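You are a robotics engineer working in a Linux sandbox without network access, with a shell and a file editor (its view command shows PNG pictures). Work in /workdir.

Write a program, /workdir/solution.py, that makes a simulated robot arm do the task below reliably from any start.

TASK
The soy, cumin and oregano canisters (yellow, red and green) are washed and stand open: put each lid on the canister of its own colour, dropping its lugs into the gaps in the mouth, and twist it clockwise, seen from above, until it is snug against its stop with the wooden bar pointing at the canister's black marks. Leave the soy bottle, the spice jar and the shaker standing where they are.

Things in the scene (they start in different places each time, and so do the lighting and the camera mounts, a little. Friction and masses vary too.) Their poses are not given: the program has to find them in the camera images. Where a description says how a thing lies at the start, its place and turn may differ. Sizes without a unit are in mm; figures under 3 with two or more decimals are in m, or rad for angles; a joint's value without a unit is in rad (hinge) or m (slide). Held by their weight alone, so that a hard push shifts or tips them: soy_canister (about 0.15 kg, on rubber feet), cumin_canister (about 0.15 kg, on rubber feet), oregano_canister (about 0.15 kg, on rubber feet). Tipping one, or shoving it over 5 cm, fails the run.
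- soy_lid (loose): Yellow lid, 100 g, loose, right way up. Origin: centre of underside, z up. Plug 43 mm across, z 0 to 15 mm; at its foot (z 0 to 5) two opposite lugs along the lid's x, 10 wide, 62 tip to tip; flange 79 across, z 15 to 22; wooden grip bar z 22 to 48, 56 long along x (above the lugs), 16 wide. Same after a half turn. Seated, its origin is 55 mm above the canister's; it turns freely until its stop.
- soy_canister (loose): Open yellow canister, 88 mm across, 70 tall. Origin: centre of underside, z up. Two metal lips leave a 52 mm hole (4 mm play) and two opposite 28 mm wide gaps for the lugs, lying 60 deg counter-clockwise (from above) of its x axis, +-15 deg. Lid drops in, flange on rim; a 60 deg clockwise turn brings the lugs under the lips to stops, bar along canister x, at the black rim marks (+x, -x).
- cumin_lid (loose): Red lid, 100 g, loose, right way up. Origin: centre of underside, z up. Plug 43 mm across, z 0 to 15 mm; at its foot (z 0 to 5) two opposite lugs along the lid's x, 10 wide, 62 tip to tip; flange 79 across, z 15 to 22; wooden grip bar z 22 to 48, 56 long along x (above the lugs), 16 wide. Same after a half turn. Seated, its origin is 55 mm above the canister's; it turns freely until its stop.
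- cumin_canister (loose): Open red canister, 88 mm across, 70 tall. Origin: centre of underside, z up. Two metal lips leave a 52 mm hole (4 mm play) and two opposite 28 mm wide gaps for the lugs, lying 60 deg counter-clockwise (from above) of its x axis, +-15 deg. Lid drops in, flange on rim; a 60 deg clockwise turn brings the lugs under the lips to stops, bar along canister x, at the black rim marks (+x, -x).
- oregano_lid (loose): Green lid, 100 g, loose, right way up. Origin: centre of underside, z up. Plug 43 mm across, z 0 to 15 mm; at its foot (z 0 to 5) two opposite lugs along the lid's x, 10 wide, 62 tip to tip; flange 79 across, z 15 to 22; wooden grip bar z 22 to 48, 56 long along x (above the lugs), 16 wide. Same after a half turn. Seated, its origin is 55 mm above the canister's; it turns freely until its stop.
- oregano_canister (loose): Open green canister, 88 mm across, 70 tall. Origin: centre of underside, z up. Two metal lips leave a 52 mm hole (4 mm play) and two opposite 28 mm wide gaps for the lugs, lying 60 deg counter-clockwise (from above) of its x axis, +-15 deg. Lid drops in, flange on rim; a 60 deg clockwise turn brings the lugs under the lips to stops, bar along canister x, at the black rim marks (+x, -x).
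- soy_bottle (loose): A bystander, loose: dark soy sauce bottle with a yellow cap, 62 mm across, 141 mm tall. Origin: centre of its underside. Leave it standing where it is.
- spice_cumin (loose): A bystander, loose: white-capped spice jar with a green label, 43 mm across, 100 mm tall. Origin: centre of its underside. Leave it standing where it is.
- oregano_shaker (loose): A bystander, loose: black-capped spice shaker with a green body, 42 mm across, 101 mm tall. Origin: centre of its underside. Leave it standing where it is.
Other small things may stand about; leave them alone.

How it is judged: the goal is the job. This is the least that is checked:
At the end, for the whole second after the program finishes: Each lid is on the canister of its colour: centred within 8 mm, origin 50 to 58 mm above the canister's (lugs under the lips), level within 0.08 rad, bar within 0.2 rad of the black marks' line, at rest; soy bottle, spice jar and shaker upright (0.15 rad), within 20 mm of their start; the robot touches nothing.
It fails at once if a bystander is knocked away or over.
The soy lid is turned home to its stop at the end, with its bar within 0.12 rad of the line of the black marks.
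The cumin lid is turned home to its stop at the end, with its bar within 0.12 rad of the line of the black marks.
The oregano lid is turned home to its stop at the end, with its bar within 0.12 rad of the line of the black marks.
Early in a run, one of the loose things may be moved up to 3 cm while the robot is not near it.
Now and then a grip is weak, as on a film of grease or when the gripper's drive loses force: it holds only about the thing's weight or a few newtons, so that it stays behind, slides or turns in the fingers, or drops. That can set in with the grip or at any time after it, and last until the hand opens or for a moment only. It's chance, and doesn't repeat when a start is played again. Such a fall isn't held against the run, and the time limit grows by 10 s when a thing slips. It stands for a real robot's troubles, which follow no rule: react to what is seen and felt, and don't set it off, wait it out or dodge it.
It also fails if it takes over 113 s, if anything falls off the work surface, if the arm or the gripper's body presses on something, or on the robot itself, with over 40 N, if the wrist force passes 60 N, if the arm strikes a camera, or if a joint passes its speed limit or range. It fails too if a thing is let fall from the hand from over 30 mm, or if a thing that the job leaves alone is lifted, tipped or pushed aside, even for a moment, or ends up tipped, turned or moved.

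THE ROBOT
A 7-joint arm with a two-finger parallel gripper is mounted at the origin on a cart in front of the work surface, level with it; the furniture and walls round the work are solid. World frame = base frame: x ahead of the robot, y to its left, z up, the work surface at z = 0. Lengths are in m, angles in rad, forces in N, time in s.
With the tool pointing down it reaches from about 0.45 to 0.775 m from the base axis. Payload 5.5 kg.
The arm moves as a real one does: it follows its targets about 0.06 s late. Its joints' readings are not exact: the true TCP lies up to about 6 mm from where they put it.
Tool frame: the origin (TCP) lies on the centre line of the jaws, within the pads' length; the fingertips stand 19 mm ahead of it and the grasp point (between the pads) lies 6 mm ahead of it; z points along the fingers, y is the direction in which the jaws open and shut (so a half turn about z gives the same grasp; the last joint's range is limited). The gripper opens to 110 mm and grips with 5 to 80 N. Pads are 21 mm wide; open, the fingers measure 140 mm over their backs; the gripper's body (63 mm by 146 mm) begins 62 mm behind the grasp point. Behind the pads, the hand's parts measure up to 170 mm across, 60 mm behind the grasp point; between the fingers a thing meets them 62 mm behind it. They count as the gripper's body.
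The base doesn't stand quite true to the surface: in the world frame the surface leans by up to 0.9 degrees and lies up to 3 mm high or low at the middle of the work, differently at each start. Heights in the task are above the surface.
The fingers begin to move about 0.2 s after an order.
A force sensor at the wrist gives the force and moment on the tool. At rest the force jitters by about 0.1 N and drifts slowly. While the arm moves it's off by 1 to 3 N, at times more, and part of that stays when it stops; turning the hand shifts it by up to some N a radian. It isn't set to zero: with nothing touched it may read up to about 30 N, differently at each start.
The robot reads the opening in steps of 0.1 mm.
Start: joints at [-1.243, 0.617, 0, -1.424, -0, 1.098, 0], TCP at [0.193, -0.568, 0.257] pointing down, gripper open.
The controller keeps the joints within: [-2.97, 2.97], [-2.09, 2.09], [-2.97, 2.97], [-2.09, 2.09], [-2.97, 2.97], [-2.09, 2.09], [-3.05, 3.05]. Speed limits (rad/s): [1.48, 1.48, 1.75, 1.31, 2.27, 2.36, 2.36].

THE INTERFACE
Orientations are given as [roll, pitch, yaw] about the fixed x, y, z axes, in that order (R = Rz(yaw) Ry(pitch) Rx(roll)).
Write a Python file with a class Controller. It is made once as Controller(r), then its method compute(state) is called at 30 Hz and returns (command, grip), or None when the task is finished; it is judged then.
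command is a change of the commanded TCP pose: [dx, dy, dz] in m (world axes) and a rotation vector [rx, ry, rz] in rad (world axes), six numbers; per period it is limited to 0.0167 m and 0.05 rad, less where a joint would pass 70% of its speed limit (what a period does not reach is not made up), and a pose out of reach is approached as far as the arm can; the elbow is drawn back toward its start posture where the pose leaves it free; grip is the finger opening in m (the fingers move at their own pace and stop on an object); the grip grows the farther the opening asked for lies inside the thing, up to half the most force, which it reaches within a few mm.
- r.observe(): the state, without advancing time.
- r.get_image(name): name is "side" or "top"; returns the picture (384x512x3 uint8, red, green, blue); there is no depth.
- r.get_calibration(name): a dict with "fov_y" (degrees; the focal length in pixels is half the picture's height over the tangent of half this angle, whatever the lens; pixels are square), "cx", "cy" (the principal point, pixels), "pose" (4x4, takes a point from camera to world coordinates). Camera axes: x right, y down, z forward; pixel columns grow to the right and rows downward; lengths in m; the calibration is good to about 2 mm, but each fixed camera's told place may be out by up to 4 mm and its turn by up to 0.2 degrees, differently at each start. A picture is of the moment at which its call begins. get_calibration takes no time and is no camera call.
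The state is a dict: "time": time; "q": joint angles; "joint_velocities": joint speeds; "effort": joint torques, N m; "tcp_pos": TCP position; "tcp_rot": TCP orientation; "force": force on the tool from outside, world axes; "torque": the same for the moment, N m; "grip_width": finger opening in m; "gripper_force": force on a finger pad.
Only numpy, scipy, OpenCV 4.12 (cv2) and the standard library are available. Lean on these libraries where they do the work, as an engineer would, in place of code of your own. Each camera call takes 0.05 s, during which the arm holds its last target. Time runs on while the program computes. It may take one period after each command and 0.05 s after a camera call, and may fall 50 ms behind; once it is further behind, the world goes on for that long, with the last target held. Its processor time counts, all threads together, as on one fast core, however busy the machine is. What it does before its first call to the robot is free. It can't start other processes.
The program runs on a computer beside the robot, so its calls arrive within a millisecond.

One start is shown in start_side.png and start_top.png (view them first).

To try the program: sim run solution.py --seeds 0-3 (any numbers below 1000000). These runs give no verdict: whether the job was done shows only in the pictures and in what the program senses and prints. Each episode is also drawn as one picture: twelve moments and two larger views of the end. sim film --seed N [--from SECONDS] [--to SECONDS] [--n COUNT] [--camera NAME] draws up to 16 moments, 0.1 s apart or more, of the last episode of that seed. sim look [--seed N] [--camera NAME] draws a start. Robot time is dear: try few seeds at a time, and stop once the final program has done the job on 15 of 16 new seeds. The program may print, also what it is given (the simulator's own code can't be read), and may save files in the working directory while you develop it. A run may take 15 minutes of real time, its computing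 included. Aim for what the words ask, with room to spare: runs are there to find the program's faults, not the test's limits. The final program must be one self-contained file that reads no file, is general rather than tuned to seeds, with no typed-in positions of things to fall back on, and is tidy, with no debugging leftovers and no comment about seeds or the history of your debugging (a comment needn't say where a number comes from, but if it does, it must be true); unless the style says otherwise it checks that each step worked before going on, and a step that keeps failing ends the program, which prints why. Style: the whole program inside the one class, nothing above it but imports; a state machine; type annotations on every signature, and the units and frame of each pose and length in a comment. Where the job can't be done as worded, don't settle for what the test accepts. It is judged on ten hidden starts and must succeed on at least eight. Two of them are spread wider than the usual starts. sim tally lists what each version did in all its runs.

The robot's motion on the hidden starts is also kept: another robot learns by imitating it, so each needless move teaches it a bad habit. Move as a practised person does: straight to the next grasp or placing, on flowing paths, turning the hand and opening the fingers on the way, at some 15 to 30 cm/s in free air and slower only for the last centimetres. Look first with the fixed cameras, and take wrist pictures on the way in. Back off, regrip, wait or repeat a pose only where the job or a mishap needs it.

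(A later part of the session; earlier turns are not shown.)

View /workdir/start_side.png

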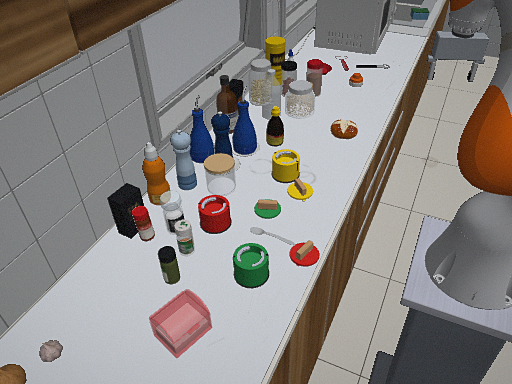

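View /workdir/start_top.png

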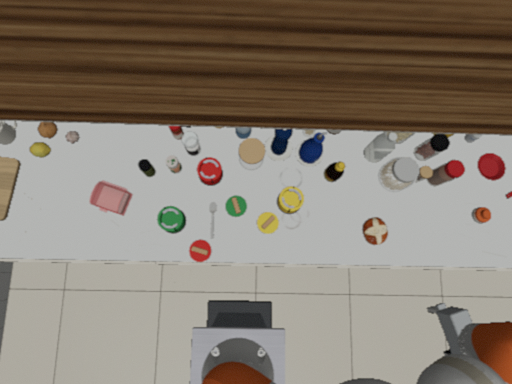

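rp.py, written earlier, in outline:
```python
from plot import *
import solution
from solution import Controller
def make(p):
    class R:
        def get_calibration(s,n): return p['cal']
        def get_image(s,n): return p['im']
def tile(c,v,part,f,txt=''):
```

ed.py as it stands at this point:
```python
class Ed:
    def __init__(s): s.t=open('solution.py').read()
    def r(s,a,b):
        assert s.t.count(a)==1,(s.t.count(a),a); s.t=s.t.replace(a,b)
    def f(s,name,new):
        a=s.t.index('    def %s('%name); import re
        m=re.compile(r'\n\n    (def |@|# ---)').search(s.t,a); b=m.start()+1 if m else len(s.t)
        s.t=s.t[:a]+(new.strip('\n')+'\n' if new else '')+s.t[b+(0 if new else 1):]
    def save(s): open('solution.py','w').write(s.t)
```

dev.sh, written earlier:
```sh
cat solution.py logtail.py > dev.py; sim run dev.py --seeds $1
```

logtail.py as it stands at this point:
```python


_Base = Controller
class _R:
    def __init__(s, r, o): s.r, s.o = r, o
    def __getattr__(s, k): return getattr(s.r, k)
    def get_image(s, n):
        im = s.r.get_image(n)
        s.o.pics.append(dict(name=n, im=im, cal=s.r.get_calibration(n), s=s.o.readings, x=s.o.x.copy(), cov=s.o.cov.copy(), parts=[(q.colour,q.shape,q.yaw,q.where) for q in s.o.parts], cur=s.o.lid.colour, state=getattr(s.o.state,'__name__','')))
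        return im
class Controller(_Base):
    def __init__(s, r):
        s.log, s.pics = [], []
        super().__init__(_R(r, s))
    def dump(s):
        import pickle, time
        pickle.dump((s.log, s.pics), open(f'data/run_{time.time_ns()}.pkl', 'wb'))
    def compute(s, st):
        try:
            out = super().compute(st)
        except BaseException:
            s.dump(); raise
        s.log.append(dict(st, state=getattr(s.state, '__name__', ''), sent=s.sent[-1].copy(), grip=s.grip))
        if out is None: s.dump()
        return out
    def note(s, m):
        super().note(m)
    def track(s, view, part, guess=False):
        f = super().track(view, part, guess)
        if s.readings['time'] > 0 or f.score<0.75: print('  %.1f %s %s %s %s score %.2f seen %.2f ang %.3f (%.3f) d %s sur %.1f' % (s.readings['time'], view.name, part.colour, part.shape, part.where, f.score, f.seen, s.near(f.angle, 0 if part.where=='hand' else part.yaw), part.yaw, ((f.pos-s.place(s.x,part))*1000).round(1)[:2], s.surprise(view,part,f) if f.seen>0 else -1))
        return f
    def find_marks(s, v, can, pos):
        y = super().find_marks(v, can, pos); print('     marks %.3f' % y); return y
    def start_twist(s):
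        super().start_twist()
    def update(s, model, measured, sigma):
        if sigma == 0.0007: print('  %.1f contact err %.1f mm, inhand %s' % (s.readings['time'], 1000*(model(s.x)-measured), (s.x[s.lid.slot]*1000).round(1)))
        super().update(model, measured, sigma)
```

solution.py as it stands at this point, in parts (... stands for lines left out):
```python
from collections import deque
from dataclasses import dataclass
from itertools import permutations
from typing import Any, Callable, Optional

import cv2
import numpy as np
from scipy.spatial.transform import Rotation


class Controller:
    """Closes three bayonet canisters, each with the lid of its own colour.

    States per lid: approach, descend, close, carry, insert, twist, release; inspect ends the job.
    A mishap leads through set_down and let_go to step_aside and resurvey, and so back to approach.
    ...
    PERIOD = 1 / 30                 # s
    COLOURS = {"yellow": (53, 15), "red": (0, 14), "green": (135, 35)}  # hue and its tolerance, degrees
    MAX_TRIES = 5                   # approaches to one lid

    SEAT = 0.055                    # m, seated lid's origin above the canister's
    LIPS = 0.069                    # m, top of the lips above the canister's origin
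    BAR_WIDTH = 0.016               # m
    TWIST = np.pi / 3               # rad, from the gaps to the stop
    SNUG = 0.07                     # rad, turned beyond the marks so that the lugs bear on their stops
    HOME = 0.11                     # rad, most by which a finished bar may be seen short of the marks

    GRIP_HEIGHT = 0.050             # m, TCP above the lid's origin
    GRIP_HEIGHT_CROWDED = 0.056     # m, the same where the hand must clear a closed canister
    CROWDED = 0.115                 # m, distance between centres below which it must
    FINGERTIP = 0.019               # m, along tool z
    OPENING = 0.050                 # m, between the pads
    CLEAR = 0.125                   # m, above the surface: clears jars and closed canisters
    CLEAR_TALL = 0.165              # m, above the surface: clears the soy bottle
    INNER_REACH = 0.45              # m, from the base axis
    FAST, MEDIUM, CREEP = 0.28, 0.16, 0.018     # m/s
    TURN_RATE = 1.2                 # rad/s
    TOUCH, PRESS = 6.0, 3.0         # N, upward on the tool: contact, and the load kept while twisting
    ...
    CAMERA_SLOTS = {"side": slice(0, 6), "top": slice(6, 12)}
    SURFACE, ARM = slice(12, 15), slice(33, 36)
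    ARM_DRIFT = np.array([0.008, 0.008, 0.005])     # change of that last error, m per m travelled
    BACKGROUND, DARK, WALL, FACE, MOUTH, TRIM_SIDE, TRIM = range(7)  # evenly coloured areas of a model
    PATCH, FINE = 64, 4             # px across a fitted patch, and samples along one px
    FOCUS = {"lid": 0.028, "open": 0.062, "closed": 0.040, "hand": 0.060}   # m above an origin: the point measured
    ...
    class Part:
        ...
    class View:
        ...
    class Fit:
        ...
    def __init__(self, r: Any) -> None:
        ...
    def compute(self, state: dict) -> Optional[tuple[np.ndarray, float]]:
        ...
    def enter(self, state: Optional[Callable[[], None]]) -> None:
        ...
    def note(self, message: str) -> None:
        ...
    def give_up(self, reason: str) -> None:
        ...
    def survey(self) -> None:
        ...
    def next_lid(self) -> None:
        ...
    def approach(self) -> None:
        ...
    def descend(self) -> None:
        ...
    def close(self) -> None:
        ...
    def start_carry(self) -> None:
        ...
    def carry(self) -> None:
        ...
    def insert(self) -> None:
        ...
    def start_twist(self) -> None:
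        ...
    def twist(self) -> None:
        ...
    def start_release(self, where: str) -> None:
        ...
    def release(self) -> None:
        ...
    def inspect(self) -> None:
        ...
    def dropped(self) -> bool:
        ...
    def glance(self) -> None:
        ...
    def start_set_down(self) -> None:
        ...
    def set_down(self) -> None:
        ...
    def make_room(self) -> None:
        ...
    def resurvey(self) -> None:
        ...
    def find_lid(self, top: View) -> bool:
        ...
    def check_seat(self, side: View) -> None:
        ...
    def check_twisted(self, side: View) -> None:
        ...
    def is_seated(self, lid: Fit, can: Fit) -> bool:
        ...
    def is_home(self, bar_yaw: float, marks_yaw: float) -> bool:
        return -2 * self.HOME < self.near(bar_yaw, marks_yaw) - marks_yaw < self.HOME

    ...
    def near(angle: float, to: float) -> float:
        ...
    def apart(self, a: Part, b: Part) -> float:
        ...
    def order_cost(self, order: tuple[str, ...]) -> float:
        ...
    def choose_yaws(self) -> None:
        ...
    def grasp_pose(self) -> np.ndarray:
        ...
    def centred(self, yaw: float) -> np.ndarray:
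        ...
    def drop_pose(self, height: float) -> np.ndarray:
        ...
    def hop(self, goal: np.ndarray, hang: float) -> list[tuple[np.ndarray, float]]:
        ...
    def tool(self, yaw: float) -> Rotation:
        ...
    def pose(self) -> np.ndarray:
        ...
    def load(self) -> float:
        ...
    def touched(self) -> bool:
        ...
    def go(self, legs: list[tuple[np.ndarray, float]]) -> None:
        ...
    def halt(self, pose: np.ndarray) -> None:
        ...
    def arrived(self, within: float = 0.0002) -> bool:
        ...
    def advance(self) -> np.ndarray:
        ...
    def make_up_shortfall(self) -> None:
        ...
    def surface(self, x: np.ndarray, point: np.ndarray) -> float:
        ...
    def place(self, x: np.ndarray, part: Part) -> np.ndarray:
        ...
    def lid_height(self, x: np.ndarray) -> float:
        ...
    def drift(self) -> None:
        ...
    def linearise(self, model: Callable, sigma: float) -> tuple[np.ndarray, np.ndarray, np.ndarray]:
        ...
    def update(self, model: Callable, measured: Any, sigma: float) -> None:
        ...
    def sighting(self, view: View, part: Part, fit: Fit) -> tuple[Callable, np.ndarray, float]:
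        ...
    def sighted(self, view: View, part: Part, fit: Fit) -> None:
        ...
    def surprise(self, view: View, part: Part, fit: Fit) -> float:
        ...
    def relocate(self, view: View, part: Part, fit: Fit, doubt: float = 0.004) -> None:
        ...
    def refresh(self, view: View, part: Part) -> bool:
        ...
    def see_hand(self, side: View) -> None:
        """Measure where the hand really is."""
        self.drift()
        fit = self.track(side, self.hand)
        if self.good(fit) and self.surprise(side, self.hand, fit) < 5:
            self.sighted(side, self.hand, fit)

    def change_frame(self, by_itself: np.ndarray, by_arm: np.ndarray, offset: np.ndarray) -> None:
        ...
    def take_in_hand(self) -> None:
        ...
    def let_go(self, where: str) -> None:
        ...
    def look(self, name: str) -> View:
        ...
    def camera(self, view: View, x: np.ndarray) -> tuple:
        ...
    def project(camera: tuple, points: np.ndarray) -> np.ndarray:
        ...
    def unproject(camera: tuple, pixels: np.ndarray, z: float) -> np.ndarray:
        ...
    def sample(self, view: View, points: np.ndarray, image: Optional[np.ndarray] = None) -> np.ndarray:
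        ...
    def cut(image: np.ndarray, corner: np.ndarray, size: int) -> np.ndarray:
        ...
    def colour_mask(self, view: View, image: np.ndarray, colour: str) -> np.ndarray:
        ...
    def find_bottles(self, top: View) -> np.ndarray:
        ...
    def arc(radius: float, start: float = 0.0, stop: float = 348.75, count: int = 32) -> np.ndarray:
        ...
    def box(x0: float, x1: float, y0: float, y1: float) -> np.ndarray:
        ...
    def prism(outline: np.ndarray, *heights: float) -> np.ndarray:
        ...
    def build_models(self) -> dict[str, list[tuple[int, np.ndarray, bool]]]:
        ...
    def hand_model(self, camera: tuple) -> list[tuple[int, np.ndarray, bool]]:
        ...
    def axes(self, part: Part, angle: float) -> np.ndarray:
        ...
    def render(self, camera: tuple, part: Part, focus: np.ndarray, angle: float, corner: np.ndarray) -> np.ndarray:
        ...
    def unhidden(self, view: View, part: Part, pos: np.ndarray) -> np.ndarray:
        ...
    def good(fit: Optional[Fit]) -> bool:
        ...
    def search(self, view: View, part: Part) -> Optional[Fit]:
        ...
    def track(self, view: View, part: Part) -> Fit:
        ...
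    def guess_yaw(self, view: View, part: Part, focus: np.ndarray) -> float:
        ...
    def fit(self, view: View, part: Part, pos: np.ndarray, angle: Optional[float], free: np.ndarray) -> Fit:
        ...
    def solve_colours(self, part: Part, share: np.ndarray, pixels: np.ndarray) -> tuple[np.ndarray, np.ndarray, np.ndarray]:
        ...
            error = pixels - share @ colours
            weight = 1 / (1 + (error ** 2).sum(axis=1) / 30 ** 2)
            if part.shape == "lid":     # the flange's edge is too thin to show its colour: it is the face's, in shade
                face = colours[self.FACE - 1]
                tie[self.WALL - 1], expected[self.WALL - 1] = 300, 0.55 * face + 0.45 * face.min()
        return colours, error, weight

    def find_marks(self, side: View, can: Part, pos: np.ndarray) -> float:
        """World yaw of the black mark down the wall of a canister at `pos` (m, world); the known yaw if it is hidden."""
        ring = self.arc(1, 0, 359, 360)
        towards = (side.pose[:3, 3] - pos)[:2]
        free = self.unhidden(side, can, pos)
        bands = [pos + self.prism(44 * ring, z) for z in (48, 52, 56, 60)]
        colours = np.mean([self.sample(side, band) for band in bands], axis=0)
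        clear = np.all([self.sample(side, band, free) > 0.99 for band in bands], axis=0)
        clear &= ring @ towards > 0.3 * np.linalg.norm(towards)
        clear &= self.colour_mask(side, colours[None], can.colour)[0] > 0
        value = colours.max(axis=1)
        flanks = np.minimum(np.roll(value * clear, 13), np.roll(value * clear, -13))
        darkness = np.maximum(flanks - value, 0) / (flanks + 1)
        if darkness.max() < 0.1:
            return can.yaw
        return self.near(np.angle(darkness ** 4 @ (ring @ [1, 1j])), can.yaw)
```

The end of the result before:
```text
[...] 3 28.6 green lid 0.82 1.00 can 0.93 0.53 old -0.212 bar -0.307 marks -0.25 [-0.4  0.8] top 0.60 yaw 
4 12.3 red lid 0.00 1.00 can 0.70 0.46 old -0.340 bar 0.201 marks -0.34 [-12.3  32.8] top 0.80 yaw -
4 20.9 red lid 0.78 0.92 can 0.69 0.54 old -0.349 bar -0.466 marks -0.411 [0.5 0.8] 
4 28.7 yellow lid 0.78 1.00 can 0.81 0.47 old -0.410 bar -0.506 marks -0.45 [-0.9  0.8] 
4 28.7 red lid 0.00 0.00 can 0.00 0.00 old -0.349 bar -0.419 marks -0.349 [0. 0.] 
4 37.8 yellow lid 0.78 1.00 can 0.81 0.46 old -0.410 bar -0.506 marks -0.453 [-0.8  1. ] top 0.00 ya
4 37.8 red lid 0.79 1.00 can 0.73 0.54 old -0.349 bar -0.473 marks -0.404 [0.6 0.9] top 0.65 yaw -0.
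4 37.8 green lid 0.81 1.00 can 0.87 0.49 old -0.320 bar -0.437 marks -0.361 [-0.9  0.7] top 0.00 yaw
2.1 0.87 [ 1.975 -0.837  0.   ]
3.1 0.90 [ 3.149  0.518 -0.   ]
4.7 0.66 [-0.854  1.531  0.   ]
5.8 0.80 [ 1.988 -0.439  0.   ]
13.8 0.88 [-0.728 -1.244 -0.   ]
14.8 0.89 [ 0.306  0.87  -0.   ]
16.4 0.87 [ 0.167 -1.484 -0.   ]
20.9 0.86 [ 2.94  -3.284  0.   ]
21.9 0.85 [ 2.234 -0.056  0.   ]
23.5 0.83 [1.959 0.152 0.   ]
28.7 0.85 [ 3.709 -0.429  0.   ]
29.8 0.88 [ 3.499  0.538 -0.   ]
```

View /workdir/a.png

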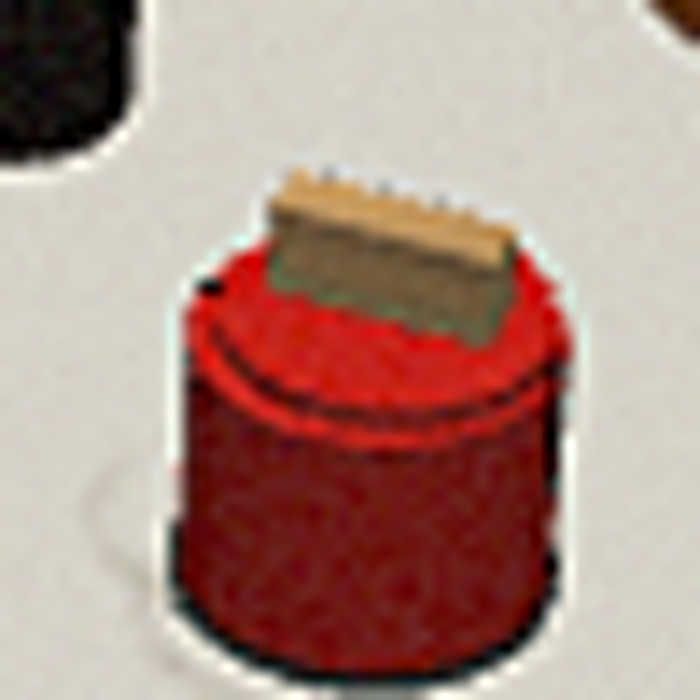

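```bash
cd /workdir; cat > rp4.py <<'E'
from rp import *
rows=[]
for k in range(1,5):
    log,P=load(k); last=-9
    for i,p in enumerate(P):
        t=p['s']['time']
        if p['name']=='side' and p['state'] in('approach','resurvey','inspect') and t<(32 if k<4 else 40) and t>last+3:
            last=t; c,v=make(p)
            for col,l in c.lids.items():
                if l.where in('twisted','home'):
                    can=c.cans[col]; f=c.track(v,l); g=c.track(v,can)
                    if f.seen<0.85 or not c.good(f): continue
                    ring=c.arc(1,0,359,360); tw=(v.pose[:3,3]-g.pos)[:2]; fac=ring@tw/np.linalg.norm(tw); ch=np.argmax(c.sample(v,g.pos+c.prism(44*ring,40))[fac>0.5].mean(0))
                    def dark(val,w):
                        fl=cv2.morphologyEx(np.tile(val,3)[None],cv2.MORPH_CLOSE,np.ones((1,w)))[0,360:720]; return (fl-val)/fl
                    rim=dark(c.sample(v,g.pos+c.prism(42.5*ring,70))[:,ch],35)*(fac>-0.6)
                    wall=dark(np.mean([c.sample(v,g.pos+c.prism(44*ring,z))[:,ch] for z in(50,54,58,62)],0),25)*(fac>0.55)
                    s=(rim+wall).reshape(2,180).sum(0); s=cv2.GaussianBlur(np.tile(s,3)[None],(0,0),3)[0,180:360]; a=s.argmax(); o=np.roll(s,-a)[20:-20].max()
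                    print(k,'%.1f'%t,col,'bar %.3f marks %.3f diff %.3f peak %.2f next %.2f  off %.0f'%(f.angle,c.near(np.radians(a),f.angle),f.angle-c.near(np.radians(a),f.angle),s[a],o,np.degrees(np.arccos(abs(fac[a])))))
E
python3 rp4.py
```

```text
1 10.9 red bar -0.589 marks -0.559 diff -0.030 peak 0.77 next 0.09  off 23
1 18.9 red bar -0.592 marks -0.559 diff -0.033 peak 0.77 next 0.10  off 23
1 27.1 yellow bar -0.599 marks -0.541 diff -0.058 peak 0.59 next 0.05  off 35
1 27.1 red bar -0.587 marks -0.559 diff -0.029 peak 0.77 next 0.08  off 23
1 27.1 green bar -0.169 marks -0.175 diff 0.005 peak 0.64 next 0.09  off 52
2 18.8 green bar -0.336 marks -0.506 diff 0.170 peak 0.59 next 0.19  off 28
2 27.6 yellow bar 0.410 marks 0.401 diff 0.009 peak 0.18 next 0.06  off 84
2 27.6 red bar 0.020 marks -0.070 diff 0.090 peak 0.18 next 0.06  off 69
2 27.6 green bar -0.337 marks -0.506 diff 0.169 peak 0.59 next 0.24  off 28
3 17.2 red bar -0.111 marks -0.192 diff 0.081 peak 0.30 next 0.07  off 58
3 28.6 yellow bar -0.036 marks -0.035 diff -0.001 peak 0.58 next 0.10  off 53
3 28.6 red bar -0.094 marks -0.209 diff 0.115 peak 0.31 next 0.07  off 57
3 28.6 green bar -0.307 marks -0.262 diff -0.046 peak 0.53 next 0.08  off 47
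4 20.9 red bar -0.466 marks -1.868 diff 1.401 peak 0.53 next 0.48  off 43
4 28.7 yellow bar -0.506 marks -0.454 diff -0.052 peak 0.62 next 0.15  off 31
4 37.8 yellow bar -0.506 marks -0.471 diff -0.035 peak 0.62 next 0.17  off 30
4 37.8 red bar -0.473 marks -1.850 diff 1.377 peak 0.53 next 0.50  off 42
4 37.8 green bar -0.437 marks -0.367 diff -0.070 peak 0.55 next 0.21  off 32
```

```bash
cd /workdir; cat > e4.py <<'E'
from ed import Ed
e=Ed()
e.f('find_marks','''
    def find_marks(self, side: View, can: Part, pos: np.ndarray) -> float:
        """World yaw of the black marks of a closed canister at `pos` (m, world); the known yaw if they are unclear."""
        ring = self.arc(1, 0, 359, 360)
        towards = (side.pose[:3, 3] - pos)[:2]
        facing = ring @ towards / np.linalg.norm(towards)
        rim = self.sample(side, pos + self.prism(42.5 * ring, 70))
        wall = np.mean([self.sample(side, pos + self.prism(44 * ring, z)) for z in (50, 54, 58, 62)], axis=0)
        channel = wall[facing > 0.55].mean(axis=0).argmax()
        darkness = np.zeros(360)
        for colours, width, shown in ((rim, 35, facing > -0.6), (wall, 25, facing > 0.55)):    # width in degrees
            filled = ndimage.grey_closing(colours[:, channel], width, mode="wrap")
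            darkness += (1 - colours[:, channel] / (filled + 1e-6)) * shown
        darkness = ndimage.gaussian_filter1d(darkness[:180] + darkness[180:], 3, mode="wrap")
        peak = darkness.argmax()
        if darkness[peak] < max(0.12, 2 * np.roll(darkness, -peak)[20:-20].max()):
            return can.yaw
        return self.near(np.radians(peak), can.yaw)
''')
e.r("import numpy as np\n","import numpy as np\nfrom scipy import ndimage\n")
e.r("HOME = 0.11 ","HOME = 0.08 ")
e.r("return -2 * self.HOME < self.near","return -0.3 < self.near")
e.r("if self.good(fit) and self.surprise(side, self.hand, fit) < 5:","if self.good(fit) and fit.score > 0.72 and self.surprise(side, self.hand, fit) < 5:")
e.save()
E
python3 e4.py; python3 - <<'E'
s=open('/workdir/logtail.py').read()
s=s[:s.index("    def note(")]+'''    def track(s, view, part):
        f = super().track(view, part)
        sur = s.surprise(view,part,f) if f.seen>0 else -1
        if f.seen>0.2 and (f.score<0.72 or (sur>2.5 and part.shape!='closed' and part.where!='twisted') or (part.where=='hand' and abs(f.angle)>0.07)): print('  %.1f %s %s %s %s score %.2f seen %.2f ang %.3f (%.3f) d %s sur %.1f' % (s.readings['time'], view.name, part.colour, part.shape, part.where, f.score, f.seen, s.near(f.angle, 0 if part.where=='hand' else part.yaw), part.yaw, ((f.pos-s.place(s.x,part))*1000).round(1)[:2], sur))
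        return f
    def is_seated(s, l, c):
        s._off=((l.pos-c.pos)*1000).round(1)[:2]; return super().is_seated(l, c)
    def find_marks(s, v, can, pos):
        y = super().find_marks(v, can, pos); s._m='%s can turned %.3f moved %s'%(can.colour, y-can.yaw, ((pos-s.x[can.slot])*1000).round(1)[:2]); return y
    def is_home(s, b, m):
        print('     CHECK %s short %.3f off %s'%(s._m, s.near(b,m)-m, s._off)); return super().is_home(b, m)
    def update(s, model, measured, sigma):
        if sigma == 0.0007:
            b=s.centred(0); err=1000*(model(s.x)-measured); super().update(model, measured, sigma)
            print('  %.1f %s contact err %.1f mm, inhand %s recentre %s' % (s.readings['time'], s.lid.colour, err, (s.x[s.lid.slot]*1000).round(1), ((s.centred(s.sent[-1][3])-s.pos)*1000).round(1)[:2]))
        else: super().update(model, measured, sigma)
'''
open('/workdir/logtail.py','w').write(s)
E
bash dev.sh 0-3
```

```text
seed 0: ran (27.12 s, 0.43 s of it while the program computed)
  peaks (forces smoothed over 0.04 s; joint_speed as a share of its limit): {'wrist_N': 26.39, 'joint_speed': 0.66}
  printed:
      7.8 red contact err 1.6 mm, inhand [ 1.9 -0.1 46.5] recentre [-0.8  1.1]
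         CHECK red can turned -0.083 moved [0.4 0.7] short -0.024 off [-1.2  1.5]
      13.9 side yellow open table score 0.85 seen 0.99 ang -0.474 (-0.483) d [ 9.2 13.8] sur 23.2
    13.9 s: the yellow canister has moved
      15.8 yellow contact err -0.0 mm, inhand [ 0.6  0.  50. ] recentre [-0. -0.]
      22.9 green contact err 0.9 mm, inhand [-0.1 -0.  50.1] recentre [-0.3  0.6]
         CHECK yellow can turned -0.067 moved [-0.3 -1. ] short -0.070 off [-1.6  2.3]
         CHECK green can turned -0.072 moved [-0.2  0.8] short -0.016 off [-1.3  2.5]
    25.7 s: all lids are on
seed 1: ran (37.11 s, 0.86 s of it while the program computed)
  peaks (forces smoothed over 0.04 s; joint_speed as a share of its limit): {'wrist_N': 20.38, 'joint_speed': 0.66}
  printed:
      7.8 green contact err 0.5 mm, inhand [-0.5 -0.  48.6] recentre [-0.2  0.4]
      15.8 red contact err 0.2 mm, inhand [-0.6  0.1 50.3] recentre [-0.1  0.3]
      19.1 side yellow lid table score 0.82 seen 1.00 ang 1.545 (1.520) d [ -8.7 -19.2] sur 29.9
    19.1 s: the yellow lid has moved
         CHECK green can turned -0.080 moved [ 0.1 -0.2] short -0.013 off [-0.7  2. ]
      21.9 side yellow lid hand score 0.80 seen 0.63 ang -0.058 (1.545) d [-3.8  6.4] sur 3.5
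    21.9 s: the yellow lid has slid in the fingers
      27.5 side yellow lid twisted score 0.56 seen 1.00 ang 5.116 (3.550) d [ 1.4 -1.6] sur 1.3
         CHECK yellow can turned -0.056 moved [-0.3 -1.1] short -1.569 off [ 1.8 -0.6]
    27.5 s: the yellow lid does not look home
         CHECK red can turned -0.111 moved [-0.6  0. ] short 0.099 off [-0.9  1.8]
    27.5 s: the red lid does not look home
         CHECK yellow can turned -0.056 moved [-0.5 -0.8] short 0.012 off [0.7 0.1]
    29.6 s: the yellow lid is found again: home
         CHECK red can turned -0.111 moved [-0.5 -0.2] short 0.100 off [-0.7  1.3]
    31.0 s: the red lid is found again: seated
         CHECK red can turned -0.035 moved [-0.   0.3] short 0.036 off [-0.8  0.7]
    35.7 s: all lids are on
seed 2: ran (25.94 s, 0.76 s of it while the program computed)
  peaks (forces smoothed over 0.04 s; joint_speed as a share of its limit): {'wrist_N': 15.05, 'joint_speed': 0.7}
  printed:
      5.1 side grey hand arm score 0.71 seen 0.61 ang -0.018 (0.000) d [-0.9 -0.4] sur 0.4
      5.1 side red open table score 0.76 seen 1.00 ang -0.361 (-0.344) d [ 9.5 27.1] sur 38.9
    5.1 s: the red canister has moved
      7.0 red contact err 1.8 mm, inhand [ 0.6 -0.  48.2] recentre [-0.7  1.7]
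      9.7 side red closed table score 0.69 seen 0.54 ang -0.293 (-0.361) d [0.8 0.6] sur 1.0
         CHECK red can turned 0.000 moved [0.8 0.6] short -0.111 off [-1.6  2.2]
      14.2 yellow contact err 0.4 mm, inhand [ 1.1 -0.1 47.8] recentre [0.5 0.7]
         CHECK yellow can turned -0.042 moved [0.4 0.5] short -0.053 off [-2.2  1.9]
      21.9 green contact err 0.3 mm, inhand [ 1.6 -0.  49.7] recentre [0.7 0.1]
         CHECK green can turned -0.060 moved [0.1 1.1] short -0.056 off [-2.1  2.4]
    24.6 s: all lids are on
seed 3: ran (26.6 s, 0.38 s of it while the program computed)
  peaks (forces smoothed over 0.04 s; joint_speed as a share of its limit): {'wrist_N': 30.37, 'joint_speed': 0.56}
  printed:
      14.1 green contact err 0.9 mm, inhand [ 0.8 -0.  49.6] recentre [-0.3  0.7]
      17.4 side yellow lid table score 0.84 seen 1.00 ang -0.437 (-0.415) d [-20.1   0.5] sur 37.8
    17.4 s: the yellow lid has moved
         CHECK red can turned -0.087 moved [ 0.5 -0.5] short 0.001 off [ 2.1 -6.1]
      22.5 yellow contact err 1.0 mm, inhand [ 0.3 -0.  50. ] recentre [-0.5  0.8]
         CHECK yellow can turned -0.086 moved [ 0.4 -0.1] short 0.014 off [-0.7  0.1]
         CHECK green can turned -0.051 moved [0.4 0. ] short -0.063 off [-1.8  1.4]
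    25.2 s: all lids are on
seed 0 drawn, picture: /workdir/pics/film_25_0.png
seed 1 drawn, picture: /workdir/pics/film_25_1.png
seed 2 drawn, picture: /workdir/pics/film_25_2.png
seed 3 drawn, picture: /workdir/pics/film_25_3.png
4 run
```

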